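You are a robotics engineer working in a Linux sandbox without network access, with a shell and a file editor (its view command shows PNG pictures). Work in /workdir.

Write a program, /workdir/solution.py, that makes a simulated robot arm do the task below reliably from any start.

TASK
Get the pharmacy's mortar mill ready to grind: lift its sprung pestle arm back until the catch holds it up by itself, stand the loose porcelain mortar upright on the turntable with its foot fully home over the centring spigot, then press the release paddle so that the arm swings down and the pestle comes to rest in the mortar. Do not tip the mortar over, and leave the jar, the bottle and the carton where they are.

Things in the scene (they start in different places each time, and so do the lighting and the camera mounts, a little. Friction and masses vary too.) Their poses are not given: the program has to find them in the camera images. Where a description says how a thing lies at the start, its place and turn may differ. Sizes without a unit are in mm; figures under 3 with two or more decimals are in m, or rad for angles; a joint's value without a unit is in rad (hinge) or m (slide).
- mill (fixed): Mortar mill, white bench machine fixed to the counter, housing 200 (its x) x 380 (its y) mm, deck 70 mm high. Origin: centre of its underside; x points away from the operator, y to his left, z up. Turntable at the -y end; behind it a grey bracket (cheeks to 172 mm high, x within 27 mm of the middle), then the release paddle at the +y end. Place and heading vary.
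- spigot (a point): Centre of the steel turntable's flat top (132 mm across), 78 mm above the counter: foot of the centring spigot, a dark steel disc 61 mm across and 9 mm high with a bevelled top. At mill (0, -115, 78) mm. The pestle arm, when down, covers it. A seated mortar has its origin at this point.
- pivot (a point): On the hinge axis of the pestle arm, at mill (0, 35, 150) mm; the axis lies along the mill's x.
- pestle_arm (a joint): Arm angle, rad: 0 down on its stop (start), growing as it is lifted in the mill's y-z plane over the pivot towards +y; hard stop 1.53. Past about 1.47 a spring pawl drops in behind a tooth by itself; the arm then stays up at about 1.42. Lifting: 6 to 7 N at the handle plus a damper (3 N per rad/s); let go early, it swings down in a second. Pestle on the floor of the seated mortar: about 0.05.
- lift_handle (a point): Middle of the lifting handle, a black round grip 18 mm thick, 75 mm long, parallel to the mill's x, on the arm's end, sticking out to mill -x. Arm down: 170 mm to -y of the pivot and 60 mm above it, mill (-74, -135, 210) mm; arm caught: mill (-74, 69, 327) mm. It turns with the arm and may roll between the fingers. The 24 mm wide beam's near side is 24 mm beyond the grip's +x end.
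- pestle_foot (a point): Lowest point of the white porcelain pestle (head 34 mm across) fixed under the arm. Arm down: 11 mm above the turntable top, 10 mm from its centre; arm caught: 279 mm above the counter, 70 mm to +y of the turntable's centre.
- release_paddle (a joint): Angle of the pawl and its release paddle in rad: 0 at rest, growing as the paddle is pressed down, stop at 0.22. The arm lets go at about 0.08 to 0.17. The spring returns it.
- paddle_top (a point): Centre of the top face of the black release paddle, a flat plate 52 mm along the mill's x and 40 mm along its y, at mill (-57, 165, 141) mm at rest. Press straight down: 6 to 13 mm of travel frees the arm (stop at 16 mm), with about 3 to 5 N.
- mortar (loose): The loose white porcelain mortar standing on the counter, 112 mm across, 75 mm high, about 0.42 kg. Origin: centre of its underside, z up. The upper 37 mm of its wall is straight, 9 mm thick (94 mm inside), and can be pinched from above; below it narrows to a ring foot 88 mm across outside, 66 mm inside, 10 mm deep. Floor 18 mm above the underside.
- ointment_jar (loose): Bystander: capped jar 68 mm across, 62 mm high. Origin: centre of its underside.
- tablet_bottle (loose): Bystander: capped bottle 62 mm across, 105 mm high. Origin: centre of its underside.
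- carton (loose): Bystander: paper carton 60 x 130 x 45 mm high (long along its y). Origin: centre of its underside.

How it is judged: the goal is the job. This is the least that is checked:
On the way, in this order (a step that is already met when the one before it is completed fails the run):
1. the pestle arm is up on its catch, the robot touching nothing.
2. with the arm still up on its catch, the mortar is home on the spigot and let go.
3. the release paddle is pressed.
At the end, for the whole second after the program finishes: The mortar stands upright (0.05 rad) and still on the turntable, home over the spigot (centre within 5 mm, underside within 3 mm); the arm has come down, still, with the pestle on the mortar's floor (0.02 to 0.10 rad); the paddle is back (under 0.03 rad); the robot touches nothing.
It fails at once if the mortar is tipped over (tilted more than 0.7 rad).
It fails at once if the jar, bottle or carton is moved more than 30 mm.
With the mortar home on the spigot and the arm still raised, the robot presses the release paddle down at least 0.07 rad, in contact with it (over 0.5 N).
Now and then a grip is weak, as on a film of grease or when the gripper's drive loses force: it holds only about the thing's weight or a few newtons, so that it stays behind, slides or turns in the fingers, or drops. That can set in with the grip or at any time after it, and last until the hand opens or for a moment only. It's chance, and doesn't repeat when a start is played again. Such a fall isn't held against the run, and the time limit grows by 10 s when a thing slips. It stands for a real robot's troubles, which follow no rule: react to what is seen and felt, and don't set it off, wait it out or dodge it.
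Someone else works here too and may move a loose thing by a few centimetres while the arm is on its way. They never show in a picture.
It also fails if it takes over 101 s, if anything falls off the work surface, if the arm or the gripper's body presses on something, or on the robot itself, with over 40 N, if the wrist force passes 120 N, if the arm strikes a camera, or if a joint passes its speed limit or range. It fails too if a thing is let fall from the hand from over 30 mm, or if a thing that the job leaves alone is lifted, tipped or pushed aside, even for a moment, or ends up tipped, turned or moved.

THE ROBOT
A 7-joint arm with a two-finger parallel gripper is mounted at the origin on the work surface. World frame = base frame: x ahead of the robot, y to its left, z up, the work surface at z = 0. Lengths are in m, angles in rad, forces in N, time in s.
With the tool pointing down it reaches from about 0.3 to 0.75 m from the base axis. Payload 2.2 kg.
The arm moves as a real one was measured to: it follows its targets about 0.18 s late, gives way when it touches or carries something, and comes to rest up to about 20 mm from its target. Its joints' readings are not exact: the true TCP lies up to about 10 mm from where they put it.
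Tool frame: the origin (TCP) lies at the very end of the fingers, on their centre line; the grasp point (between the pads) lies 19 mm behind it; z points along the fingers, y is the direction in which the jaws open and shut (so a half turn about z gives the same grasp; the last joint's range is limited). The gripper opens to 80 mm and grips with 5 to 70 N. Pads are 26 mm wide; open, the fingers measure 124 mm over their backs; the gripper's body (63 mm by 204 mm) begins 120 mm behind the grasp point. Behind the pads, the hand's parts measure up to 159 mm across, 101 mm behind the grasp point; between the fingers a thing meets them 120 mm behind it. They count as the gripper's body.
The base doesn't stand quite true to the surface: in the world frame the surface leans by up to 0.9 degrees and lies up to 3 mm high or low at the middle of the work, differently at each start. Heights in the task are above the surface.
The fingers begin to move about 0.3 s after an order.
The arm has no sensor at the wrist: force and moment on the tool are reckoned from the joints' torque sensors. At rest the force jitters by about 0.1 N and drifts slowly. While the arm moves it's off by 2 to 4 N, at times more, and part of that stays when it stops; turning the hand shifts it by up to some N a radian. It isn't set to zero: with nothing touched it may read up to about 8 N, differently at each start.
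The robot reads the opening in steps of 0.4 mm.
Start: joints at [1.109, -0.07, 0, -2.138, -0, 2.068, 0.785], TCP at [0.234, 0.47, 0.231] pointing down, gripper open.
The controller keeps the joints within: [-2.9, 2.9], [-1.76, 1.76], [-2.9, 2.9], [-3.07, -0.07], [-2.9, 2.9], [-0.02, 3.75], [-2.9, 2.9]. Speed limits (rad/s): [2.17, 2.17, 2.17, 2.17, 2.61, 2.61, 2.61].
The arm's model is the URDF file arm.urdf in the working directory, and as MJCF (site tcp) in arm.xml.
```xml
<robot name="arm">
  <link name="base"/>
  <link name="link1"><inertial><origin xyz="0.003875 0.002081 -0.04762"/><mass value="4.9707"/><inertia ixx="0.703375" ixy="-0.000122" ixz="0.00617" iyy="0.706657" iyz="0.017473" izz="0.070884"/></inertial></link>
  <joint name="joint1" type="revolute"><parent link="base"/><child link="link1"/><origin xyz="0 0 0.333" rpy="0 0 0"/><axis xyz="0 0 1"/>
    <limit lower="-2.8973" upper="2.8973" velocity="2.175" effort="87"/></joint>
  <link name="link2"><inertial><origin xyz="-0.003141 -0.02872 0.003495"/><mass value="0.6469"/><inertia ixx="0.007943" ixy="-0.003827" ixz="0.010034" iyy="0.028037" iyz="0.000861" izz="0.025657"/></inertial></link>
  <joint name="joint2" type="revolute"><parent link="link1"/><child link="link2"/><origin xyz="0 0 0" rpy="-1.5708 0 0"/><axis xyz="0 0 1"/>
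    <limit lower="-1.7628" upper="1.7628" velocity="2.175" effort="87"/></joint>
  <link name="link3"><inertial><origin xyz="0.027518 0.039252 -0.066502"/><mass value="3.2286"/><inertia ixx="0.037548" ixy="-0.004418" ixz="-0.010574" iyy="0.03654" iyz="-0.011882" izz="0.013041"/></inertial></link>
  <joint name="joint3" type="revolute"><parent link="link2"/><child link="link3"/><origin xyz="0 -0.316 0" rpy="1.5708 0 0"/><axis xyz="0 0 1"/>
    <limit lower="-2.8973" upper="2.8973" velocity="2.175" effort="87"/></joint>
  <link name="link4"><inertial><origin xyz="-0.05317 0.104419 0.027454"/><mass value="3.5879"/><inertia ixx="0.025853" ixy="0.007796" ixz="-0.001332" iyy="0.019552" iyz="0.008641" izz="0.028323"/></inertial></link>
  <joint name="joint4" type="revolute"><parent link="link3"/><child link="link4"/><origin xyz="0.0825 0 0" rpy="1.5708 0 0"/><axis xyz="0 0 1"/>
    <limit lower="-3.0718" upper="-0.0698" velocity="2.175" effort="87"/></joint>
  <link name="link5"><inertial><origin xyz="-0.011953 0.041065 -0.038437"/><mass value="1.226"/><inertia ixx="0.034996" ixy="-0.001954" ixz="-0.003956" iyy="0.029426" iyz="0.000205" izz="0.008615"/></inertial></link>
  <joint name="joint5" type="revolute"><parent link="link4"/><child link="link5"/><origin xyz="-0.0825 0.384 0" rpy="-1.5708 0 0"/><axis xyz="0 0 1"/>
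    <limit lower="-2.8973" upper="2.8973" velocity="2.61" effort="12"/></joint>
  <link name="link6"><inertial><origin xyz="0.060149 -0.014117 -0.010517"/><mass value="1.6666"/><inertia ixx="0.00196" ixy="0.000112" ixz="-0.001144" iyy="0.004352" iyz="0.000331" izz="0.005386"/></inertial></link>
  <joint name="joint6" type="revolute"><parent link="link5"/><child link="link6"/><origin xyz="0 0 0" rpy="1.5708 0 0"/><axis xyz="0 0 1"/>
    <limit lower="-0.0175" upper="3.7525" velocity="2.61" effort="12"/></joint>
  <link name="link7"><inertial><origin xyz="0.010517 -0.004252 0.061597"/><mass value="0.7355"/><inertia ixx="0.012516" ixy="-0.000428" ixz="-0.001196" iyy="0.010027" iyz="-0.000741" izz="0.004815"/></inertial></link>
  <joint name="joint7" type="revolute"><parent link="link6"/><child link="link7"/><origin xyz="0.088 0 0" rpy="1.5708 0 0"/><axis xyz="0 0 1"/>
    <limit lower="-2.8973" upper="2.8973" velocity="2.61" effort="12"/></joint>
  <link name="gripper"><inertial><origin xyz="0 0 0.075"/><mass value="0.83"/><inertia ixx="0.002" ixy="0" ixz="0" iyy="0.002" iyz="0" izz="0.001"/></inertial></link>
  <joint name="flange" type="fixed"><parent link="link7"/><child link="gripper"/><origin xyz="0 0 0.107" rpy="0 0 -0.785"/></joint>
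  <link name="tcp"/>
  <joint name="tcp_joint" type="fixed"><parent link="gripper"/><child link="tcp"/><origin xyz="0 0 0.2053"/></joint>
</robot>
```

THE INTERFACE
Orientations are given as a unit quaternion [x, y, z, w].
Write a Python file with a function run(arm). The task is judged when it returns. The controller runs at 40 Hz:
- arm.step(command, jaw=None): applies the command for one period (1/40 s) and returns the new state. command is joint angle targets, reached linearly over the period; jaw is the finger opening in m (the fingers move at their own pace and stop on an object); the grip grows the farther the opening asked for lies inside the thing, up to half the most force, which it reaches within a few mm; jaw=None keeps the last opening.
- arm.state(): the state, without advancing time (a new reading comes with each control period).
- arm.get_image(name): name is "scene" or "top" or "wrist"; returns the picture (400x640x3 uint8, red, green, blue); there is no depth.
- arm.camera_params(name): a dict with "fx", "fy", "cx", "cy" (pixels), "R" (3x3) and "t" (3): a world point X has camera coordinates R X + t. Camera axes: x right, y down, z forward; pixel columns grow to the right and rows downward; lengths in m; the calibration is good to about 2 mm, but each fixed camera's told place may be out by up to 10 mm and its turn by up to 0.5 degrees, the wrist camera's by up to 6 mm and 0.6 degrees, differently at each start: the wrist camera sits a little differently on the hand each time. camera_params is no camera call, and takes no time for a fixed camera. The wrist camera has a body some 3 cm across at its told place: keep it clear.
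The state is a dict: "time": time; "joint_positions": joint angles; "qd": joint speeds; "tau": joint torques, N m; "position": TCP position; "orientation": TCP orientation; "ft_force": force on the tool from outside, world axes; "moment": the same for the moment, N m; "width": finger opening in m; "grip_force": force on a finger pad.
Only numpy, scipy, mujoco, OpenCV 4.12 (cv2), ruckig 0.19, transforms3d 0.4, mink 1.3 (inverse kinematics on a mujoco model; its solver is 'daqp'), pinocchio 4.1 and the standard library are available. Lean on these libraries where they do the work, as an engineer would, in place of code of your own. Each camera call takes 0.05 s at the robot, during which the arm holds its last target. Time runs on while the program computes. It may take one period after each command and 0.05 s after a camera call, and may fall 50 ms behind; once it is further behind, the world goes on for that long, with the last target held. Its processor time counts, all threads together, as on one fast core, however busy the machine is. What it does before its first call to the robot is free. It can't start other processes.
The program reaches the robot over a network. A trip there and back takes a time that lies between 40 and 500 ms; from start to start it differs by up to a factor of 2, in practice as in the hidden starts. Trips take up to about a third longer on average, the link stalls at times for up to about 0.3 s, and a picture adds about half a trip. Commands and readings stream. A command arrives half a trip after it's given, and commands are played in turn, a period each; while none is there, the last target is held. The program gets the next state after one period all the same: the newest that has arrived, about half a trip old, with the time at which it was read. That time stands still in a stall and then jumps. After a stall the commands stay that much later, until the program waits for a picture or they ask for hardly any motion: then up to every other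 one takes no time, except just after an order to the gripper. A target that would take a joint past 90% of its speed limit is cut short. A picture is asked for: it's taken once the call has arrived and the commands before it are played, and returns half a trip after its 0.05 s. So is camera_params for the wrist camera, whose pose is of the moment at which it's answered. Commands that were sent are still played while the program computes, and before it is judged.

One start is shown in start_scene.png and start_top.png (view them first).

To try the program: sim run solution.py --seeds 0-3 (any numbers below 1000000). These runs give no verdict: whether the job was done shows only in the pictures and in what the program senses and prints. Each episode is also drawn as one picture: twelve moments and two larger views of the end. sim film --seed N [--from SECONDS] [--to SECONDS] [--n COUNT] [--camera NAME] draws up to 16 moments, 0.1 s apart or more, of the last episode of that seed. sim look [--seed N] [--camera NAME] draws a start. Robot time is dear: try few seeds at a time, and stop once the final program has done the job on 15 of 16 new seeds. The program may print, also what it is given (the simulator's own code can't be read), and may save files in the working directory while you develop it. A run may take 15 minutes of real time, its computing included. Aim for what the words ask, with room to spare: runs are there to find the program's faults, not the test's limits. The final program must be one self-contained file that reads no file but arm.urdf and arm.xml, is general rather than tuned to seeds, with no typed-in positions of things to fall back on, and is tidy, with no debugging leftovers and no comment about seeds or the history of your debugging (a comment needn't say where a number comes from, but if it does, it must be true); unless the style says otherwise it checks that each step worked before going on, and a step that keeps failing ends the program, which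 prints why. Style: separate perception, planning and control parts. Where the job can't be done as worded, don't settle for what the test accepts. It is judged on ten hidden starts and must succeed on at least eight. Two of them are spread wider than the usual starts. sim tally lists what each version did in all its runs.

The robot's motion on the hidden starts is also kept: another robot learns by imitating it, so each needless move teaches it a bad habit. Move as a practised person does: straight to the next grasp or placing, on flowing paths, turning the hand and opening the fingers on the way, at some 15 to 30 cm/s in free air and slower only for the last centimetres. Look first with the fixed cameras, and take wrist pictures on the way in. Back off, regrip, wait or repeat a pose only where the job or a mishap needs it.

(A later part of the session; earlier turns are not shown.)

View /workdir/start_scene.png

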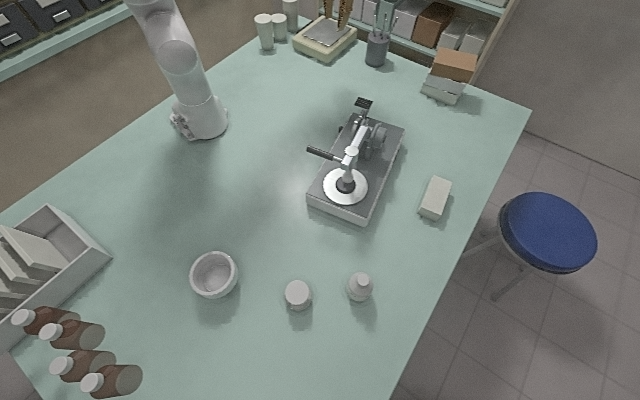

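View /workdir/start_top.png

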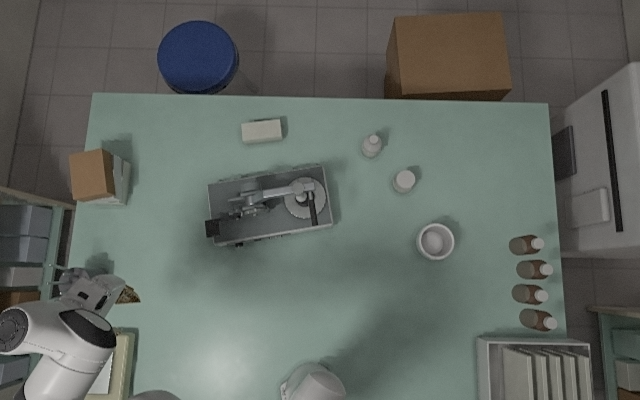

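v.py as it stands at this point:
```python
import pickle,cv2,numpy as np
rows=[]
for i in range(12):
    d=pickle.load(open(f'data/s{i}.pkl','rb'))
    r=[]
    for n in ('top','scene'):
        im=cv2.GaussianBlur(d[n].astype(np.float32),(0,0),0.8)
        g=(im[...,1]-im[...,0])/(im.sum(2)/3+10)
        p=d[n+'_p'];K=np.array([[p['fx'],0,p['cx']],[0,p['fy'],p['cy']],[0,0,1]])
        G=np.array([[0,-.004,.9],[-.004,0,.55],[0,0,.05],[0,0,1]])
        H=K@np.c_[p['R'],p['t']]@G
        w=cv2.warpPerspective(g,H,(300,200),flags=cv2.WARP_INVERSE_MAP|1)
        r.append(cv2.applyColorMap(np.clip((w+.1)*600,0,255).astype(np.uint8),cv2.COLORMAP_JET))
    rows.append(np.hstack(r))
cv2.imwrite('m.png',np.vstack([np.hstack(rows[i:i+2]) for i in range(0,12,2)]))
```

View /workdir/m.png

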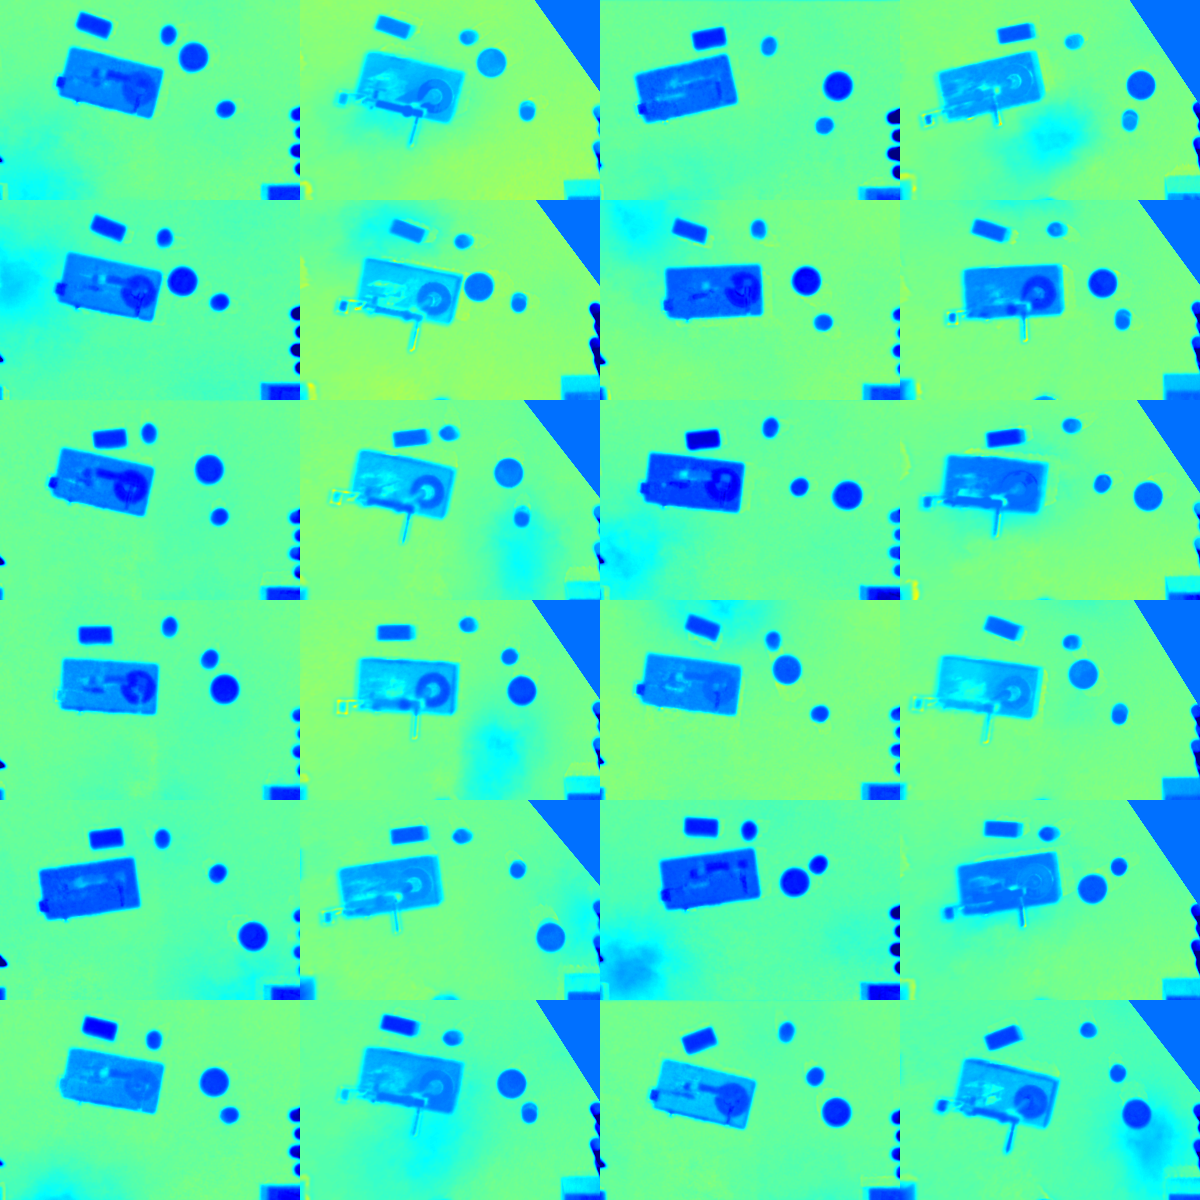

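```bash
cd /workdir; cat > base.py <<'E'
import numpy as np, cv2, mujoco, mink, pickle, time
from scipy.spatial.transform import Rotation as Ro, Slerp
class Cam:
    def __init__(s,p,R=None,t=None):
        s.K=np.array([[p['fx'],0,p['cx']],[0,p['fy'],p['cy']],[0,0,1]]); s.R=np.array(p['R'] if R is None else R); s.t=np.array(p['t'] if t is None else t)
    def project(s,X):
        c=(np.asarray(X)@s.R.T+s.t)@s.K.T; return c[...,:2]/c[...,2:]
CELL=.004;X0,Y0,NX,NY=.16,-.58,175,275
def plan(img,cam,z):
    G=np.array([[0,CELL,X0],[CELL,0,Y0],[0,0,z],[0,0,1]])
    return cv2.warpPerspective(img,cam.K@np.c_[cam.R,cam.t]@G,(NY,NX),flags=cv2.WARP_INVERSE_MAP|1,borderMode=cv2.BORDER_REPLICATE)
def green(im):
    im=cv2.GaussianBlur(im.astype(np.float32),(0,0),.8)
    return (im[...,1]-.7*im[...,0]-.3*im[...,2])/(im.mean(2)+20)
def kern(inside,ring): return (ring/ring.sum()-inside/inside.sum()).astype(np.float32)
def coarse(views):
    g=plan(green(views[0][0]),views[0][1],.06)
    yy,xx=np.meshgrid(*[np.arange(-62,63)*CELL]*2)
    best=(-9,)
    for a in np.arange(-.9,.91,.06):
        u=abs(xx*np.cos(a)+yy*np.sin(a))-.1; v=abs(-xx*np.sin(a)+yy*np.cos(a))-.19; d=np.maximum(u,v)
        r=cv2.filter2D(g,-1,kern((d<0)&(d>-.03),(d>0)&(d<.02)))
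        i,j=np.unravel_index(r.argmax(),r.shape)
        if r[i,j]>best[0]: best=(r[i,j],X0+i*CELL,Y0+j*CELL,a)
    g=np.mean([plan(green(i),c,.06) for i,c in views],0)
    d=np.hypot(xx,yy)[42:-42,42:-42]
    r=cv2.filter2D(g,-1,kern((d<.054)&(d>.038),(d>.06)&(d<.075)))
    r[:,int((.1-Y0)/CELL):]=0
    i,j=np.unravel_index(r.argmax(),r.shape)
    return best,(r[i,j],X0+i*CELL,Y0+j*CELL)
class Kin:
    def __init__(s):
        s.m=mujoco.MjModel.from_xml_path('/workdir/arm.xml'); s.c=mink.Configuration(s.m)
        s.ft=mink.FrameTask('tcp','site',1.,.3); s.pt=mink.PostureTask(s.m,[0,0,.01,0,0,0,0]); s.pt.set_target(np.zeros(7))
        s.lim=[mink.ConfigurationLimit(s.m,min_distance_from_limits=.05)]
    def fk(s,q):
        s.c.update(q); T=s.c.get_transform_frame_to_world('tcp','site').as_matrix(); return T[:3,3],T[:3,:3]
    def ik(s,p,R,q,n=3):
        s.c.update(q); T=np.eye(4);T[:3,:3]=R;T[:3,3]=p; s.ft.set_target(mink.SE3.from_matrix(T))
        for _ in range(n): s.c.integrate_inplace(mink.solve_ik(s.c,[s.ft,s.pt],1.,'daqp',1e-6,limits=s.lim),1.)
        return s.c.q.copy()
def down(h): return Ro.from_euler('z',h).as_matrix()@np.diag([1,-1,-1.])
if __name__=='__main__':
    for i in range(12):
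        d=pickle.load(open(f'data/s{i}.pkl','rb')); t=time.process_time()
        b,m=coarse([(d[n],Cam(d[n+'_p'])) for n in('top','scene')]); print(np.round(b,3),np.round(m,3),time.process_time()-t)
E
python base.py
cat > ex1.py <<'E'
import sys; sys.path.insert(0,'/workdir')
exec(open('/workdir/base.py').read().split("if __name__")[0])
def run(arm):
    k=Kin(); L=[];P=[]
    q=arm.state()['joint_positions'].copy(); s0=arm.state(); wp=arm.camera_params('wrist')
    b,m=coarse([(arm.get_image(n),Cam(arm.camera_params(n))) for n in('top','scene')])
    Rm=Ro.from_euler('z',b[3]).as_matrix(); W=lambda *x:Rm@np.array(x)+[b[1],b[2],0]
    S={'q':q,'jaw':.08}
    def step(q):
        s=arm.step(q,S['jaw']); S['q']=q; L.append((q.copy(),s))
    def move(p,R,T):
        p0,R0=k.fk(S['q']); sl=Slerp([0,1],Ro.from_matrix([R0,R])); n=int(T*40)
        for i in range(1,n+1):
            u=i/n;u=u**3*(10-15*u+6*u*u); step(k.ik(p0+(p-p0)*u,sl(u).as_matrix(),S['q']))
    def hold(T):
        for i in range(int(T*40)): step(S['q'])
    def pic():
        a=arm.state(); im=arm.get_image('wrist'); P.append((im,a,arm.state(),len(L)))
    move(W(-.074,-.135,.33),down(b[3]),2.5); pic(); hold(1.5); pic()
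    for d in ([.004,0,0],[.004,0,0],[0,.004,0],[0,.004,0],[0,0,-.004],[0,0,-.004],[-.008,-.008,.008]):
        p,R=k.fk(S['q']); move(p+d,R,.2); hold(.7)
    move(W(-.074,-.135,.26),down(b[3]),.8); hold(.8); pic()
    S['jaw']=.04
    move(np.array([m[1]-.05,m[2],.25]),down(-1.57),2); hold(.8); pic()
    move(np.array([m[1]-.05,m[2],.13]),down(-1.57),1); hold(.8); pic()
    pickle.dump((L,P,s0,wp,b,m),open('/workdir/data/ex1.pkl','wb'))
E
sim run ex1.py --seeds 0
```

```text
[ 0.059  0.568  0.108 -0.24 ] [ 0.05  0.66 -0.22] 0.12367787699999999
[0.069 0.544 0.204 0.24 ] [ 0.064  0.56  -0.408] 0.12241341699999997
[ 0.051  0.552  0.112 -0.18 ] [ 0.062  0.564 -0.172] 0.12275018800000015
[0.065 0.532 0.096 0.06 ] [ 0.071  0.572 -0.268] 0.11592400499999989
[ 0.063  0.572  0.14  -0.24 ] [ 0.067  0.616 -0.284] 0.12457957800000008
[ 0.074  0.568  0.172 -0.12 ] [ 0.074  0.52  -0.44 ] 0.1317307109999999
[ 0.058  0.552  0.112 -0.06 ] [ 0.072  0.544 -0.34 ] 0.12623632899999992
[ 0.057  0.56   0.184 -0.12 ] [ 0.049  0.616 -0.192] 0.1294286400000002
[0.067 0.544 0.192 0.12 ] [ 0.065  0.356 -0.452] 0.10161400899999995
[0.068 0.584 0.112 0.12 ] [ 0.059  0.56  -0.224] 0.11604852500000007
[ 0.056  0.576  0.1   -0.18 ] [ 0.069  0.572 -0.3  ] 0.12300839800000007
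[ 0.053  0.524  0.136 -0.24 ] [ 0.069  0.452 -0.392] 0.12547226799999978
seed 0: ran (19.22 s, 0.1 s of it while the program computed)
  peaks (forces smoothed over 0.04 s; joint_speed as a share of its limit): {'wrist_N': 1.12, 'joint_speed': 0.43}
seed 0 drawn, picture: /workdir/pics/film_13_0.png
1 run
```

```bash
cd /workdir; cat > v.py <<'E'
from base import *
np.set_printoptions(precision=1,suppress=True,linewidth=200)
L,P,s0,wp,b,m=pickle.load(open('data/ex1.pkl','rb'));k=Kin()
for i in range(0,len(L),8):
    q,s=L[i];p,R=k.fk(q)
    print(i,'%.2f'%s['time'],p*1e3,(s['position']-p)*1e3,(s['joint_positions']-q)*1e3,s['ft_force'])
for im,a,c,n in P: print(n,a['time'],c['time'],L[n][1]['time'] if n<len(L) else 0)
cv2.imwrite('m.png',np.vstack([np.hstack([P[0][0],P[2][0]]),np.hstack([P[3][0],P[4][0]])])[...,::-1])
E
python v.py; python -c "import matplotlib"
```

View /workdir/m.png

```text
0 0.50 [233.6 469.4 228.4] [0. 0. 0.] [-0.   0.  -0.   0.  -0.   0.1 -0.1] [ 2.7  3.2 -5.6]
8 0.70 [235.1 466.4 229.1] [-1.5  3.  -1. ] [ 5.1  7.2  0.   5.9  0.   0.7 -3.5] [ 2.5  3.3 -5.6]
16 0.90 [242.2 451.6 232.2] [-8.8 17.3 -5.6] [ 30.5  41.3  -0.1  33.5   0.    4.3 -20.1] [ 2.8  3.7 -5.5]
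24 1.09 [257.5 420.3 238.9] [-19.9  44.9 -13.7] [ 78.1 105.5  -0.5  83.5   0.1  15.  -51.2] [ 2.5  4.1 -5.7]
32 1.31 [280.8 372.1 249.2] [-25.9  72.9 -22.8] [127.8 167.2  -1.6 120.4   0.2  38.1 -71.3] [ 1.5  4.7 -5.6]
40 1.51 [310.8 310.4 262.4] [-31.6  93.7 -26.3] [184.2 188.4  -3.2 121.    0.4  57.8 -75. ] [ 3.6  4.9 -6.9]
48 1.70 [344.5 240.8 277.3] [-36.5 106.7 -27. ] [239.9 165.4  -5.2  85.6   0.5  69.2 -66.4] [ 2.7  3.6 -6.7]
56 1.91 [378.7 170.4 292.4] [-36.  103.4 -25.6] [257.5  95.7  -7.4  20.1   0.5  66.6 -54.8] [ 5.5  2.5 -7.2]
64 2.11 [409.8 106.2 306.1] [-34.3  93.2 -24. ] [241.6  19.2  -8.6 -44.1   0.5  59.2 -54.9] [ 5.6  2.4 -7.6]
72 2.31 [435.1  54.2 317.2] [-32.   74.4 -25.3] [ 192.5  -42.7   -8.9 -102.7    0.3   62.4  -61.7] [ 7.1  1.6 -6. ]
80 2.50 [452.4  18.5 324.9] [-29.1  53.6 -20. ] [ 135.6  -80.6   -9.  -126.2    0.2   58.7  -63.4] [ 6.8 -1.1 -8. ]
88 2.71 [461.4  -0.2 328.9] [-19.7  28.7 -12.3] [  73.1  -74.3   -8.9 -104.2    0.    49.3  -52.2] [ 6.6 -1.4 -7.3]
96 2.91 [464.   -5.4 330. ] [-9.1 10.  -9.3] [ 30.1 -42.1  -9.  -67.1  -0.   41.4 -36.9] [ 7.6 -2.1 -6.3]
104 3.27 [464.   -5.5 330. ] [-1.7  0.8 -7.7] [ 10.1 -14.8  -8.9 -36.3   0.   33.1 -21.2] [ 8.3 -1.2 -6.7]
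112 3.47 [464.   -5.5 330. ] [-1.7  0.8 -7.4] [ 10.  -14.7  -8.9 -35.4  -0.   32.1 -19.9] [ 7.8 -1.2 -6.8]
120 3.67 [464.   -5.5 330. ] [-1.7  0.8 -7.4] [ 10.1 -14.7  -9.  -35.4  -0.   31.9 -19.7] [ 7.7 -1.  -6.9]
128 3.88 [464.   -5.5 330. ] [-1.7  0.8 -7.4] [ 10.1 -14.8  -9.  -35.4   0.   32.  -19.8] [ 7.8 -1.2 -6.9]
136 4.08 [464.   -5.5 330. ] [-1.7  0.8 -7.3] [ 10.1 -14.7  -8.9 -35.3   0.   31.9 -19.7] [ 7.7 -1.1 -6.8]
144 4.28 [464.   -5.5 330. ] [-1.7  0.8 -7.3] [ 10.1 -14.7  -9.  -35.3   0.   32.  -19.7] [ 7.8 -1.1 -6.8]
152 4.47 [464.   -5.5 330. ] [-1.7  0.8 -7.3] [ 10.1 -14.8  -9.  -35.3   0.   32.  -19.7] [ 7.7 -1.1 -7. ]
160 4.86 [464.1  -5.5 330. ] [-1.8  0.8 -7.4] [ 10.1 -14.9  -9.  -35.5   0.   32.  -19.7] [ 7.7 -1.1 -6.9]
168 5.05 [468.   -5.5 330. ] [-5.7  0.8 -7.3] [ 10.  -27.   -9.  -47.2   0.   31.5 -19.8] [ 7.7 -1.1 -6.9]
176 5.26 [468.   -5.5 330. ] [-3.8  0.8 -6.8] [ 10.  -22.2  -8.9 -41.4   0.   31.5 -19.7] [ 7.2 -1.9 -6.2]
184 5.46 [468.   -5.5 330. ] [-2.5  0.7 -7.1] [ 10.  -17.1  -8.9 -37.3   0.   31.5 -19.7] [ 7.1 -1.7 -6.4]
192 5.66 [468.   -5.5 330. ] [-2.2  0.7 -7.2] [ 10.  -16.3  -8.9 -36.6   0.   31.5 -19.7] [ 7.2 -1.7 -6.5]
200 5.86 [470.9  -5.5 330. ] [-5.1  0.7 -7.1] [  9.9 -25.2  -8.9 -45.1   0.   31.3 -19.8] [ 7.2 -1.6 -6.6]
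208 6.06 [472.   -5.5 330. ] [-5.6  0.7 -6.9] [  9.9 -27.2  -9.  -46.6  -0.   31.2 -19.8] [ 6.9 -1.4 -6.6]
216 6.26 [472.   -5.5 330. ] [-3.2  0.7 -6.9] [  9.9 -19.6  -9.  -39.1   0.   31.2 -19.8] [ 7.4 -1.5 -7.2]
224 6.45 [472.   -5.5 330. ] [-2.4  0.7 -7.2] [  9.8 -16.2  -8.9 -36.7  -0.   31.2 -19.8] [ 7.5 -1.1 -7. ]
232 6.66 [472.   -5.5 330. ] [-2.3  0.6 -7.2] [  9.7 -16.1  -8.9 -36.4   0.   31.2 -20. ] [ 7.4 -1.  -6.8]
240 6.86 [472.   -1.5 330. ] [-2.2 -3.3 -7.1] [  1.4 -16.   -9.  -36.2  -0.   31.2 -28.2] [ 7.3 -1.  -6.9]
248 7.06 [472.   -1.5 330. ] [-2.2 -2.5 -7.1] [  1.4 -16.   -7.  -36.2   0.   31.2 -24.6] [ 7.1 -1.1 -7. ]
256 7.25 [472.   -1.5 330. ] [-2.2 -1.8 -7.1] [  1.4 -16.   -5.5 -36.2   0.   31.2 -23. ] [ 7.1 -0.8 -7. ]
264 7.46 [472.   -1.5 330. ] [-2.2 -1.8 -7.1] [  1.4 -16.   -5.6 -36.2  -0.   31.2 -23. ] [ 7.2 -1.  -6.9]
272 7.66 [472.    1.4 330. ] [-2.2 -4.7 -7.1] [ -4.7 -16.   -5.6 -36.2  -0.   31.2 -29.2] [ 7.3 -0.8 -7. ]
280 7.86 [472.    2.5 330. ] [-2.2 -5.3 -7.1] [ -6.8 -16.   -4.6 -36.2   0.   31.2 -29.5] [ 7.7 -1.2 -6.7]
288 8.05 [472.    2.5 330. ] [-2.2 -2.9 -7.1] [ -3.7 -16.1  -2.5 -36.2  -0.   31.2 -24.4] [ 7.8 -0.7 -6.7]
296 8.26 [472.    2.5 330. ] [-2.2 -2.6 -7.1] [ -3.4 -16.   -2.1 -36.2   0.   31.2 -23.8] [ 7.8 -1.  -6.6]
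304 8.46 [472.    2.5 329.9] [-2.2 -2.6 -7.1] [ -3.4 -16.   -2.2 -36.1  -0.   31.  -23.8] [ 7.8 -0.9 -6.4]
312 8.66 [472.    2.5 326. ] [-2.2 -2.6 -3.2] [ -3.4 -16.6  -2.1 -26.6  -0.   20.9 -23.8] [ 7.7 -1.  -6.5]
320 8.85 [472.    2.5 326. ] [-2.2 -2.6 -4.2] [ -3.4 -14.3  -2.2 -26.6   0.   21.  -23.8] [ 7.7 -0.7 -6.3]
328 9.06 [472.    2.5 326. ] [-2.3 -2.6 -5.5] [ -3.4 -11.5  -2.2 -26.6  -0.   21.  -23.8] [ 7.1 -1.2 -6.3]
336 9.25 [472.    2.5 326. ] [-2.3 -2.5 -5.6] [ -3.3 -11.3  -2.2 -26.6   0.   21.  -23.8] [ 7.  -1.3 -6.1]
344 9.45 [472.    2.5 323.1] [-2.3 -2.6 -2.7] [ -3.4 -11.8  -2.2 -19.7   0.   13.6 -23.8] [ 7.1 -1.3 -6.1]
352 9.65 [472.    2.5 322. ] [-2.3 -2.6 -1.8] [ -3.4 -11.6  -2.2 -17.1   0.   10.8 -23.7] [ 7.  -1.7 -6. ]
360 9.86 [472.    2.5 322. ] [-2.3 -2.5 -3.4] [ -3.3  -8.3  -2.1 -17.1   0.   10.8 -23.7] [ 7.2 -1.9 -5.7]
368 10.06 [472.    2.5 322. ] [-2.4 -2.6 -4.1] [ -3.4  -6.8  -2.2 -17.1   0.   10.8 -23.7] [ 6.9 -2.3 -5.3]
376 10.25 [471.9   2.3 322.1] [-2.2 -2.4 -4.2] [ -3.1  -6.4  -2.2 -17.   -0.   11.1 -23.4] [ 6.9 -2.3 -5.2]
384 10.46 [464.   -5.5 330. ] [  5.6   5.4 -12. ] [ 13.8  18.9  -2.2 -12.5   0.   31.9  -6.5] [ 7.  -2.3 -5.3]
392 10.65 [464.   -5.5 330. ] [  5.1   4.1 -11.5] [ 11.   17.3  -2.2 -12.5   0.   30.   -6.6] [ 7.4 -2.5 -5.1]
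400 10.84 [464.   -5.5 330. ] [ 4.4  2.6 -9.9] [  7.7  13.7  -2.2 -12.5   0.   27.7  -6.5] [ 7.  -2.  -4.7]
408 11.05 [464.   -5.5 330. ] [ 4.3  2.6 -9.6] [  7.7  13.   -2.1 -12.5   0.   27.4  -6.5] [ 7.  -1.7 -5. ]
416 11.25 [464.   -5.5 327.9] [ 4.3  2.6 -7.6] [ 7.7 12.7 -2.2 -7.5  0.  22.1 -6.6] [ 6.9 -1.9 -5.1]
424 11.46 [464.   -5.5 307. ] [ 4.3  2.6 13.3] [  7.7   7.9  -2.1  41.2   0.  -31.4  -6.6] [ 6.9 -1.9 -5.1]
432 11.65 [464.   -5.5 275.8] [ 1.5  2.6 39.4] [   7.7   -5.8   -2.2   96.9   -0.  -109.    -6.6] [ 6.7 -1.6 -3.6]
440 11.85 [464.   -5.5 260.5] [-0.7  2.7 29.1] [  7.8 -11.4  -2.1  66.1   0.  -85.8  -6.5] [ 7.4 -2.  -6.5]
448 12.06 [464.   -5.5 260. ] [-2.4  2.7  1.5] [  7.7   4.9  -2.1  12.1   0.  -21.9  -6.5] [ 7.2 -1.5 -8.4]
456 12.25 [464.   -5.5 260. ] [-3.1  2.7 -4.2] [  7.7   9.2  -2.2   2.1  -0.  -10.4  -6.5] [ 7.  -1.4 -6.7]
464 12.46 [464.   -5.5 260. ] [-2.8  2.7 -4.1] [ 7.7  9.2 -2.2  2.1  0.  -9.6 -6.5] [ 6.8 -1.2 -6.7]
472 12.66 [464.   -5.5 260. ] [-2.8  2.7 -4.1] [ 7.8  9.2 -2.2  2.1 -0.  -9.6 -6.5] [ 7.1 -1.1 -6.6]
480 13.03 [464.4  -6.  260. ] [-3.1  3.2 -4.1] [ 8.8  8.1 -2.2  1.1  0.  -9.6 -8.5] [ 7.  -1.2 -6.7]
488 13.22 [468.9 -12.6 259.7] [-7.6  9.7 -3.8] [ 22.6  -6.3  -2.2 -12.4   0.  -10.5 -35.6] [ 7.  -1.3 -6.7]
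496 13.44 [481.1 -30.7 258.8] [-18.9  23.5  -2.6] [ 50.2 -46.8  -2.1 -51.2   0.   -8.8 -99. ] [ 4.9  0.2 -6.6]
504 13.64 [501.2 -60.2 257.5] [-34.5  39.3  -1.9] [  76.9 -106.9   -2.3 -115.     0.     1.4 -171.3] [ 5.7 -3.2 -7.3]
512 13.83 [526.8 -97.7 255.7] [-46.7  53.7  -0.6] [  94.  -158.4   -2.2 -175.4   -0.    14.4 -241.2] [ 5.5 -2.6 -6.2]
520 14.04 [ 553.9 -137.6  253.8] [-50.   57.8  -0.1] [  88.6 -181.1   -2.3 -214.1    0.    32.7 -272.7] [ 5.5 -2.7 -6.3]
528 14.24 [ 578.5 -173.7  252.2] [-45.9  54.1  -1.1] [  73.7 -180.9   -2.9 -233.     0.    58.4 -269.6] [ 4.3 -5.3 -5.7]
536 14.43 [ 596.7 -200.5  250.9] [-36.6  43.9  -3.4] [  55.2 -159.    -3.5 -224.5    0.    79.5 -232. ] [ 4.8 -7.2 -6.7]
544 14.64 [ 606.9 -215.5  250.2] [-24.1  26.7  -5.7] [  31.8 -107.7   -3.9 -167.1    0.    70.7 -151.4] [ 3.9 -7.7 -7.8]
552 14.84 [ 609.9 -219.9  250. ] [-12.5  11.4  -7.2] [ 14.1 -55.   -3.9 -98.5   0.   51.6 -75.1] [ 3.1 -7.3 -6.4]
560 15.03 [ 610. -220.  250.] [-5.2  3.6 -7.8] [  6.4 -22.8  -3.9 -54.2   0.   37.8 -32.5] [ 2.8 -7.3 -6.5]
568 15.23 [ 610. -220.  250.] [-3.1  2.5 -7.2] [  6.  -14.9  -3.9 -41.3   0.   32.3 -21.2] [ 2.  -7.4 -5.8]
576 15.44 [ 610. -220.  250.] [-2.9  2.4 -6.5] [  5.9 -14.8  -3.9 -39.4   0.   30.6 -19.4] [ 1.8 -7.8 -6.1]
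584 15.64 [ 610. -220.  250.] [-2.9  2.5 -6.5] [  6.  -14.8  -3.9 -39.3  -0.   30.5 -19.2] [ 1.9 -7.9 -6.2]
592 16.02 [ 610.  -220.   248.1] [-2.9  2.5 -4.5] [  5.9 -15.7  -3.9 -35.5  -0.   25.9 -19.2] [ 2.  -7.7 -6.2]
600 16.23 [ 610.  -220.   226.3] [-2.9  2.5 16.9] [  6.  -26.3  -3.9   4.4   0.  -25.2 -19.2] [ 2.  -7.5 -5.7]
608 16.40 [ 610.  -220.   184.4] [-3.8  2.8 51.8] [   5.9  -46.6   -3.9   68.3    0.  -119.7  -18.9] [ 0.9 -7.8 -5.2]
616 16.62 [ 610.  -220.   145.8] [-1.9  2.  57.6] [   5.9  -51.8   -3.9   78.4    0.  -141.1  -18.7] [ 1.8 -6.3 -7. ]
624 16.82 [ 610.  -220.   130.5] [-1.   1.8 36. ] [  6.  -33.7  -3.9  49.2   0.  -95.4 -18.6] [ 3.6 -6.9 -6.9]
632 17.02 [ 610. -220.  130.] [-2.   2.   3.9] [  6.    0.9  -3.9  15.8   0.  -30.8 -18.7] [ 2.6 -8.2 -6.7]
640 17.22 [ 610. -220.  130.] [-2.5  2.2 -7.2] [  5.9  15.   -3.9   7.9   0.  -11.8 -18.7] [ 2.6 -6.9 -6. ]
648 17.43 [ 610. -220.  130.] [-2.2  2.  -7. ] [  5.9  14.8  -3.9   7.9  -0.  -10.7 -18.7] [ 2.7 -7.4 -5.7]
656 17.62 [ 610. -220.  130.] [-2.1  2.  -6.9] [  5.9  14.8  -3.9   8.    0.  -10.5 -18.7] [ 2.5 -7.6 -6.1]
100 2.9667 3.15 3.175
160 4.65 4.8333 4.8583
476 12.7333 12.9083 12.9417
588 15.7167 15.9 15.925
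660 17.7 17.8833 0
Traceback (most recent call last):
  File "<string>", line 1, in <module>
    import matplotlib
ModuleNotFoundError: No module named 'matplotlib'
```

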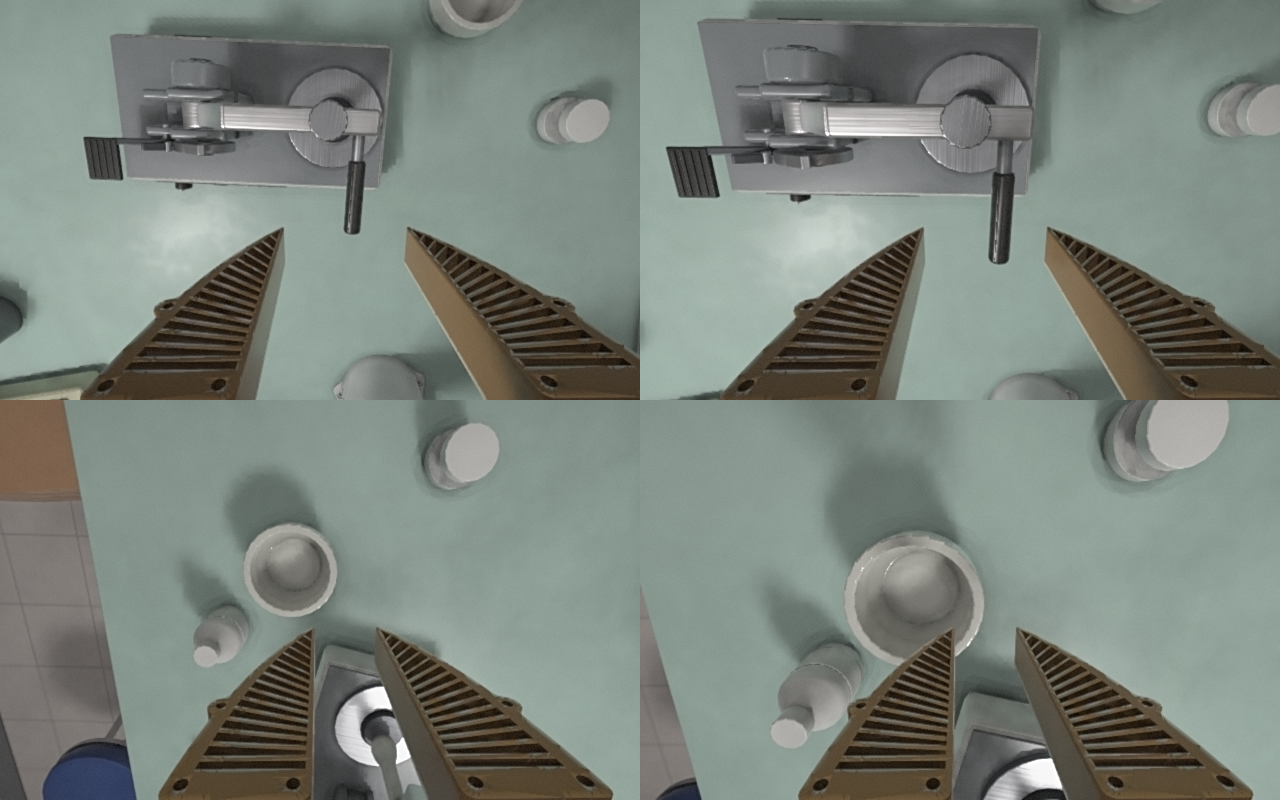

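```bash
cd /workdir; cat > idn.py <<'E'
from base import *
from scipy.optimize import least_squares
np.set_printoptions(precision=3,suppress=True,linewidth=200)
L,P,s0,wp,b,m=pickle.load(open('data/ex1.pkl','rb'));k=Kin()
M=k.m;D=mujoco.MjData(M)
qc=np.array([l[0] for l in L]);q=np.array([l[1]['joint_positions'] for l in L]);qd=np.array([l[1]['qd'] for l in L]);t=np.array([l[1]['time'] for l in L])
from scipy.signal import savgol_filter
qdd=savgol_filter(qd,7,2,deriv=1,delta=.025,axis=0)
Js=[];Ms=[]
for i in range(len(q)):
    D.qpos[:]=q[i];mujoco.mj_forward(M,D);J=np.zeros((6,7));mujoco.mj_jacSite(M,D,J[:3],J[3:],0);Js.append(J);o=np.zeros(7);mujoco.mj_mulM(M,D,o,qdd[i]);Ms.append(o)
Js=np.array(Js);Ms=np.array(Ms)
Kq=np.array([40,30,50,25,35,25,10.]);Kx=np.array([750,750,750,15,15,15.]);Dq=np.array([4,6,5,5,3,2,1.]);Dx=np.array([37,37,37,2,2,2.])
ok=np.ones(len(q),bool)
for p in P: ok[max(0,p[3]-2):p[3]+8]=0
A=lambda w,v:np.einsum('nij,i,nik,nk->nj',Js,w,Js,v)
for d in (2,3,4,5,6):
    e=np.roll(qc,d,0)-q
    def res(x):
        tau=x[:7]*e+A(np.repeat(x[7:9],3),e)-x[9:16]*qd-A(np.repeat(x[16:18],3),qd)-Ms-x[18:25]*np.sign(qd)-x[25:32]
        return np.r_[tau[(abs(qd)>.012)&ok[:,None]&(np.arange(len(q))>6)[:,None]],(x-x0)/(abs(x0)+1)*.5]
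    x0=np.r_[Kq,750,15,Dq,37,2,np.ones(7)*.5,np.zeros(7)]
    r=least_squares(res,x0,loss='soft_l1',f_scale=.3);x=r.x;print(d,r.cost,np.std(r.fun),'\n',x[:7],x[7:9],x[9:16],x[16:18],'\n',x[18:25],x[25:])
e=np.roll(qc,4,0)-q
tau=Kq*e+A(Kx,e)
for i in (150,192,230,265,300,335,372,408,470,584,655):print(i,tau[i])
print(np.diff(t)[:100])
E
python idn.py
```

```text
2 20.579397198223305 0.2510984212455655 
 [15.732 24.141 40.12  -6.058 35.     7.374 -2.03 ] [110.168   3.122] [ 3.453  6.149  5.047 -1.01   3.     0.996 -0.467] [21.687  0.713] 
 [0.26  0.492 0.25  0.104 0.5   0.332 0.167] [-0.191 -0.523 -0.109  0.185 -0.     0.149 -0.143]
3 20.314598119085964 0.24895006345152523 
 [22.551 27.217 40.669 -6.831 35.    10.174 -1.174] [129.431   3.229] [ 4.28   6.372  5.043 -0.993  3.     1.463 -0.256] [23.316  0.672] 
 [0.307 0.555 0.267 0.124 0.5   0.384 0.181] [-0.192 -0.609 -0.102  0.216 -0.     0.137 -0.137]
4 20.58246415129365 0.25244619559913456 
 [33.506 30.903 41.394 -7.615 35.    14.578  0.43 ] [151.967   3.141] [ 5.443  6.577  5.037 -0.929  3.     2.149  0.042] [24.646  0.595] 
 [0.382 0.63  0.293 0.153 0.5   0.459 0.206] [-0.193 -0.705 -0.091  0.251  0.     0.105 -0.127]
5 21.74937533928143 0.26546117106034656 
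 [50.959 35.416 42.308 -8.673 35.    21.035  2.271] [178.339   2.639] [ 6.962  6.764  5.032 -0.876  3.     3.026  0.303] [25.619  0.45 ] 
 [0.502 0.718 0.329 0.189 0.5   0.563 0.229] [-0.194 -0.813 -0.075  0.289  0.     0.048 -0.118]
6 24.528538514221587 0.29333670503497467 
 [ 78.697  41.096  43.235 -10.872  35.     28.973   1.965] [208.805   0.76 ] [ 8.771  6.934  5.031 -1.011  3.     3.852  0.248] [26.379  0.101] 
 [0.695 0.817 0.386 0.217 0.5   0.678 0.2  ] [-0.183 -0.932 -0.05   0.321  0.    -0.027 -0.13 ]
150 [-0.984 -1.953 -0.085  3.833 -0.105 -0.048  0.515]
192 [-0.979 -1.893 -0.085  3.969 -0.103  0.088  0.515]
230 [-0.942 -1.911 -0.057  3.969 -0.081  0.112  0.515]
265 [ 0.294 -1.884  0.615  3.905  0.43   0.081  0.516]
300 [ 0.746 -1.884  0.69   3.91   0.587  0.086  0.513]
335 [ 0.754 -1.576  0.698  3.195  0.591  0.31   0.512]
372 [ 0.761 -1.256  0.704  2.506  0.594  0.555  0.511]
408 [-1.435 -3.716 -0.959  2.714 -0.511 -1.042  0.248]
470 [-1.394 -2.095 -0.895  2.48  -0.417  1.415  0.247]
584 [-1.198 -2.86  -0.752  4.258 -0.129  0.455  0.514]
655 [-1.144 -4.483 -0.712  3.313  0.001  1.587  0.501]
[0.033 0.017 0.025 0.025 0.033 0.025 0.017 0.025 0.017 0.    0.058 0.033 0.017 0.033 0.017 0.025 0.033 0.017 0.017 0.025 0.025 0.042 0.017 0.017 0.042 0.017 0.025 0.033 0.017 0.025 0.025 0.033 0.025
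 0.017 0.033 0.017 0.033 0.008 0.042 0.025 0.017 0.033 0.025 0.025 0.025 0.025 0.017 0.025 0.033 0.025 0.025 0.025 0.025 0.025 0.008 0.042 0.025 0.025 0.025 0.017 0.025 0.017 0.042 0.025 0.025 0.025
 0.025 0.025 0.025 0.025 0.025 0.025 0.025 0.017 0.033 0.025 0.025 0.017 0.033 0.017 0.025 0.033 0.025 0.025 0.025 0.017 0.033 0.025 0.025 0.025 0.025 0.025 0.025 0.025 0.025 0.025 0.025 0.008 0.025
 0.208]
```

```bash
cd /workdir; cat > ex2.py <<'E'
exec(open('/workdir/base.py').read().split("if __name__")[0])
def run(arm):
    k=Kin(); L=[]
    q=arm.state()['joint_positions'].copy()
    def step(q): L.append((q.copy(),arm.step(q,.0)))
    q1=k.ik(np.array([.45,0,.42]),down(-.8),q,30)
    for u in np.linspace(0,1,80): step(q+(q1-q)*u*u*(3-2*u))
    for i in range(20): step(q1)
    for j in range(7):
        for u in np.linspace(0,1,64):
            step(q1+np.eye(7)[j]*.08*np.sin(2*np.pi*u))
        for i in range(10): step(q1)
    pickle.dump(L,open('/workdir/data/ex2_%d.pkl'%time.time(),'wb'))
E
sim run ex2.py --seeds 1; cat > v.py <<'E'
from base import *
import glob
np.set_printoptions(precision=1,suppress=True,linewidth=200)
L=pickle.load(open(glob.glob('data/ex2_*')[0],'rb'))
qc=np.array([l[0] for l in L]);q=np.array([l[1]['joint_positions'] for l in L])
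for i in range(98,len(L),5): print(i,(qc[i]-qc[99])[np.argmax(abs(qc[i]-qc[99]))].round(3),(q[i]-qc[99])*1e3)
E
python v.py
```

```text
seed 1: ran (16.81 s)
  peaks (forces smoothed over 0.04 s; joint_speed as a share of its limit): {'wrist_N': 1.39, 'joint_speed': 0.39}
seed 1 drawn, picture: /workdir/pics/film_14_1.png
1 run
98 0.0 [  8.1   3.6  -9.9 -19.5   0.1  24.9 -23.5]
103 0.024 [  8.1   3.6  -9.4 -19.5   0.   24.8 -21.7]
108 0.057 [  8.1   3.6  -9.1 -19.5   0.1  24.7 -21.2]
113 0.077 [ 16.1   3.6  -5.8 -19.5   0.   24.7 -21.2]
118 0.078 [ 42.5   3.6  -3.1 -19.5  -0.   24.7 -21.1]
123 0.06 [ 69.2   3.6   0.3 -19.5   0.1  24.7 -17.5]
128 0.027 [ 76.3   3.6   1.9 -19.5   0.   24.7 -15.9]
133 -0.012 [ 69.5   3.6   1.5 -19.5   0.   24.7 -14.4]
138 -0.048 [ 44.    3.6   1.4 -19.5   0.   24.7 -14. ]
143 -0.073 [  2.9   3.6   0.1 -19.5  -0.   24.7 -14. ]
148 -0.08 [-33.4   3.6  -1.6 -19.4   0.   24.7 -14. ]
153 -0.067 [-62.3   3.6  -2.9 -19.5  -0.   24.6 -14. ]
158 -0.038 [-74.4   3.6  -3.2 -19.5   0.   24.7 -14.1]
163 -0.0 [-71.4   3.6  -2.7 -19.5  -0.   24.7 -14. ]
168 0.0 [-53.5   3.6  -2.6 -19.4   0.   24.7 -14. ]
173 0.0 [-18.6   3.6  -1.3 -19.5   0.   24.7 -14. ]
178 0.031 [ -1.8   3.6   2.1 -19.5  -0.   24.7 -13.2]
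183 0.063 [ -0.7   3.6   2.2 -19.5   0.   24.1 -13.2]
188 0.079 [ -0.7  12.7   2.2 -19.5  -0.   17.8 -13.2]
193 0.076 [ -0.7  38.5   2.1 -19.4  -0.   16.8 -13.2]
198 0.054 [ -0.8  64.8   2.2 -19.5  -0.   16.8 -13.2]
203 0.02 [ -0.7  77.8   2.1 -19.4  -0.   16.8 -13.2]
208 -0.02 [ -0.7  72.1   2.1 -15.7  -0.   16.7 -13.2]
213 -0.054 [ -0.8  51.7   2.1  -9.9   0.   16.8 -13.2]
218 -0.076 [ -0.7  21.3   2.1  -6.5   0.   16.8 -13.2]
223 -0.079 [ -0.8 -26.    2.1  -5.6  -0.   16.8 -13.2]
228 -0.063 [ -0.7 -61.4   2.1  -5.7   0.   15.1 -13.2]
233 -0.031 [ -0.7 -74.9   2.2  -5.7  -0.   13.2 -13.2]
238 0.0 [ -0.8 -72.5   2.2  -7.6   0.   12.6 -13.2]
243 0.0 [ -0.7 -56.4   2.2 -12.9  -0.   12.6 -13.2]
248 0.0 [ -0.7 -23.3   2.2 -15.8   0.   12.6 -13.2]
253 0.038 [ -0.7  -1.6   2.1 -15.7  -0.   12.6 -13.2]
258 0.067 [ -0.7   4.3   3.3 -15.8   0.   12.6 -13.2]
263 0.08 [ -0.8   4.2  27.3 -15.7   0.   12.6 -13.1]
268 0.073 [ -0.4   4.3  55.7 -15.7   0.   12.6 -13.2]
273 0.048 [  0.5   4.2  75.6 -15.7   0.   12.6 -13.2]
278 0.012 [  0.6   4.2  77.1 -15.7  -0.   12.6 -13.2]
283 -0.027 [  0.6   4.2  60.1 -15.7   0.   12.6 -13.2]
288 -0.06 [  0.6   4.2  29.  -15.7  -0.   12.6 -13.3]
293 -0.078 [  0.5   4.2  -9.5 -15.7   0.   12.6 -13.2]
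298 -0.077 [  0.3   4.2 -51.8 -15.7   0.   12.6 -13.1]
303 -0.057 [  0.2   4.2 -73.8 -15.7  -0.   12.6 -13.2]
308 -0.024 [  0.3   4.2 -79.  -15.7   0.   12.6 -13.2]
313 0.0 [  0.3   4.2 -68.8 -15.7   0.   12.6 -13.1]
318 0.0 [  0.3   4.2 -40.7 -15.7   0.   12.6 -13.2]
323 0.008 [  0.9   4.2  -9.2 -15.7   0.   12.6 -12.8]
328 0.045 [  1.4   4.2   1.1 -15.7  -0.   12.6 -12.6]
333 0.071 [  1.4   4.3   1.1 -10.8  -0.   12.6 -12.6]
338 0.08 [  1.4   4.2   1.1  12.9  -0.   12.6 -12.6]
343 0.069 [  1.4   3.4   1.2  40.5   0.   12.7 -12.6]
348 0.042 [  1.4   1.9   1.1  58.1   0.   12.6 -12.6]
353 0.004 [  1.4   1.6   1.1  59.2  -0.   12.6 -12.6]
358 -0.035 [  1.4   1.6   1.1  45.4   0.   10.1 -12.6]
363 -0.065 [  1.4   2.1   1.1  14.3  -0.    9.  -12.6]
368 -0.079 [  1.4   4.    1.1 -18.7   0.    9.  -12.6]
373 -0.074 [  1.4   7.    1.1 -55.1  -0.    8.9 -12.7]
378 -0.051 [  1.4   8.    1.1 -76.6   0.    8.9 -12.6]
383 -0.016 [  1.4   8.    1.1 -80.8  -0.    8.9 -12.6]
388 0.0 [  1.4   7.9   1.1 -74.2  -0.    9.  -12.6]
393 0.0 [  1.4   7.7   1.1 -47.2   0.    9.  -12.7]
398 0.016 [  1.4   5.4   1.1 -22.    0.    9.  -12.6]
403 0.051 [  1.4   3.5   1.1 -14.8  -0.    9.  -12.6]
408 0.074 [  1.4   3.4   1.1 -14.6   4.6   9.  -12.6]
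413 0.079 [  1.4   3.4   1.1 -14.6  29.8   9.  -12.6]
418 0.065 [  1.4   3.4   1.1 -14.5  52.    9.  -12.6]
423 0.035 [  1.4   3.5   1.1 -14.6  58.7   9.  -12.6]
428 -0.004 [  1.4   3.5   1.1 -14.6  58.7   9.  -12.6]
433 -0.042 [  1.4   3.5   1.1 -14.5  49.5   8.9 -12.6]
438 -0.069 [  1.4   3.4   1.1 -14.6  12.8   9.  -12.6]
443 -0.08 [  1.4   3.5   1.  -14.6 -21.2   9.  -12.6]
448 -0.071 [  1.4   3.4   1.1 -14.6 -49.9   8.9 -12.6]
453 -0.045 [  1.4   3.5   1.  -14.6 -63.4   9.  -12.6]
458 -0.008 [  1.4   3.5   1.1 -14.6 -63.9   8.9 -12.6]
463 0.0 [  1.4   3.4   1.1 -14.6 -58.3   9.  -12.6]
468 0.0 [  1.4   3.5   1.  -14.6 -33.1   8.9 -12.6]
473 0.024 [  1.4   3.5   1.  -14.6 -20.7   9.  -12.6]
478 0.057 [  1.4   3.4   1.1 -14.6 -18.5   9.  -12.6]
483 0.077 [  1.4   3.5   1.1 -14.6 -18.2  22.7 -12.6]
488 0.078 [  1.4   3.5   1.  -14.6 -18.1  53.1 -12.6]
493 0.06 [  1.4   3.4   1.1 -14.6 -18.1  70.8 -12.6]
498 0.027 [  1.4   3.4   1.1 -14.5 -18.1  74.9 -12.6]
503 -0.012 [  1.4   3.4   1.1 -14.6 -18.1  73.4 -12.7]
508 -0.048 [  1.4   3.4   1.1 -14.5 -18.1  51.4 -12.6]
513 -0.073 [  1.4   3.5   1.1 -14.6 -18.1  14.9 -12.6]
518 -0.08 [  1.4   3.5   1.1 -14.6 -18.1 -19.  -12.6]
523 -0.067 [  1.4   3.5   1.1 -14.6 -18.  -48.  -12.6]
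528 -0.038 [  1.4   3.5   1.1 -14.6 -18.1 -55.9 -12.6]
533 0.0 [  1.3   3.5   1.1 -14.6 -18.1 -55.9 -12.6]
538 0.0 [  1.4   3.5   1.1 -14.6 -18.  -41.6 -12.6]
543 0.0 [  1.4   3.5   1.1 -14.6 -18.1 -15.7 -12.6]
548 0.031 [  1.4   3.5   1.  -14.5 -18.1  -3.8 -12.6]
553 0.063 [  1.4   3.5   1.1 -14.6 -18.1  -2.7 -11. ]
558 0.079 [  1.4   3.5   1.1 -14.5 -18.1  -2.7   8.5]
563 0.076 [  1.4   3.5   1.1 -14.6 -18.   -2.7  34.9]
568 0.054 [  1.4   3.4   1.1 -14.6 -18.1  -2.7  53. ]
573 0.02 [  1.4   3.5   1.1 -14.6 -18.1  -2.6  55.8]
578 -0.02 [  1.4   3.4   1.1 -14.6 -18.1  -2.7  55.8]
583 -0.054 [  1.4   3.5   1.1 -14.6 -18.   -2.6  43.8]
588 -0.076 [  1.4   3.5   1.1 -14.5 -18.   -2.7  15.3]
593 -0.079 [  1.4   3.5   1.1 -14.6 -18.   -2.7 -19.7]
598 -0.063 [  1.4   3.5   1.1 -14.6 -18.1  -2.6 -43.5]
603 -0.031 [  1.4   3.5   1.1 -14.6 -18.   -2.6 -51.6]
608 0.0 [  1.4   3.5   1.1 -14.6 -18.1  -2.6 -51.6]
613 0.0 [  1.4   3.5   1.1 -14.5 -18.1  -2.6 -46.2]
```

```bash
cd /workdir; cat > idn.py <<'E'
from base import *
import glob
from scipy.optimize import least_squares
np.set_printoptions(precision=3,suppress=True,linewidth=200)
k=Kin();M=k.m;D=mujoco.MjData(M)
def prep(L,gaps=()):
    qc=np.array([l[0] for l in L]);q=np.array([l[1]['joint_positions'] for l in L]);t=np.array([l[1]['time'] for l in L])
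    # send times
    ts=np.zeros(len(L));g=[0]+[x for x in gaps if x<len(L)]+[len(L)]
    for a,b in zip(g,g[1:]): ts[a:b]=np.arange(b-a)*.025+np.median(t[a:b]-np.arange(b-a)*.025)
    T=np.arange(t[0],t[-1],.025);qm=np.array([np.interp(T,t,q[:,j]) for j in range(7)]).T
    Js=[];Ms=[]
    for x in qm:
        D.qpos[:]=x;mujoco.mj_forward(M,D);J=np.zeros((6,7));mujoco.mj_jacSite(M,D,J[:3],J[3:],0);Js.append(J)
        Mm=np.zeros((7,7))
        for j in range(7): mujoco.mj_mulM(M,D,Mm[j],np.eye(7)[j])
        Ms.append(Mm)
    return ts,qc,T,qm,np.array(Js),np.array(Ms)
L,P,*_=pickle.load(open('data/ex1.pkl','rb'))
S=[prep(L,[p[3] for p in P]),prep(pickle.load(open(glob.glob('data/ex2_*')[0],'rb')))]
def sim(X,si):
    ts,qc,T,qm,Js,Ms=S[si];B=len(X);h=.025
    C=np.array([[np.interp(T-x[32+si],ts,qc[:,j]) for j in range(7)] for x in X]).transpose(2,0,1)
    q=np.tile(qm[0],(B,1));v=np.zeros((B,7));out=[q]
    I=np.eye(7)
    for i in range(1,len(T)):
        J=Js[i];A=J[:3].T@J[:3];Bm=J[3:].T@J[3:]
        K=X[:,:7,None]*I+X[:,7,None,None]*A+X[:,8,None,None]*Bm
        Dm=X[:,9:16,None]*I+X[:,16,None,None]*A+X[:,17,None,None]*Bm
        H=Ms[i]/h+Dm+K*h; r=v@Ms[i]/h+np.einsum('bij,bj->bi',K,C[i]-q)-X[:,25:32]
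        v=v.copy()
        for _ in range(4):
            for j in range(7):
                a=r[:,j]-(H[:,j]*v).sum(1)+H[:,j,j]*v[:,j]
                v[:,j]=np.sign(a)*np.maximum(abs(a)-X[:,18+j],0)/H[:,j,j]
        q=q+v*h;out.append(q)
    return (np.array(out)-qm[:,None]).transpose(1,0,2).reshape(B,-1)*1e3
x0=np.r_[40,30,50,25,35,25,10,300,5,4,6,5,5,3,2,1,30,1,.5,.7,.5,.7,.7,.5,.3,np.zeros(7),.1,.1]
def R(X): return np.c_[sim(X,0),sim(X,1),(X-x0)/(abs(x0)+.5)*3]
def jac(x):
    d=(abs(x)+.1)*2e-3;r=R(np.vstack([x,x+np.diag(d)]));return ((r[1:]-r[0])/d[:,None]).T
r=least_squares(lambda x:R(x[None])[0],x0,jac,x_scale=abs(x0)+.1,loss='soft_l1',max_nfev=40,bounds=(np.r_[np.zeros(25),-5*np.ones(7),0,0],np.inf));x=r.x
print(r.cost,'\nK',x[:7],x[7:9],'\nD',x[9:16],x[16:18],'\nf',x[18:25],'\nb',x[25:32],x[32:])
for s in (0,1): print(sim(x[None],s).reshape(-1,7).std(0))
np.save('id.npy',x)
E
time python idn.py
```

```text
5080.51775619169 
K [83.572 41.348 95.301 34.402 39.555 39.082 11.131] [341.857  18.637] 
D [8.691 8.689 9.706 4.731 3.091 3.394 0.644] [20.976  2.285] 
f [0.969 1.041 0.674 1.217 1.348 0.977 0.585] 
b [-0.455 -1.321 -0.227  1.327  0.171  0.001  0.02 ] [0.178 0.191]
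[0.635 2.487 0.753 3.599 0.023 3.199 0.565]
[1.467 2.98  1.035 2.505 0.198 0.953 0.924]

real	0m22.149s
user	0m30.294s
sys	0m0.095s
```

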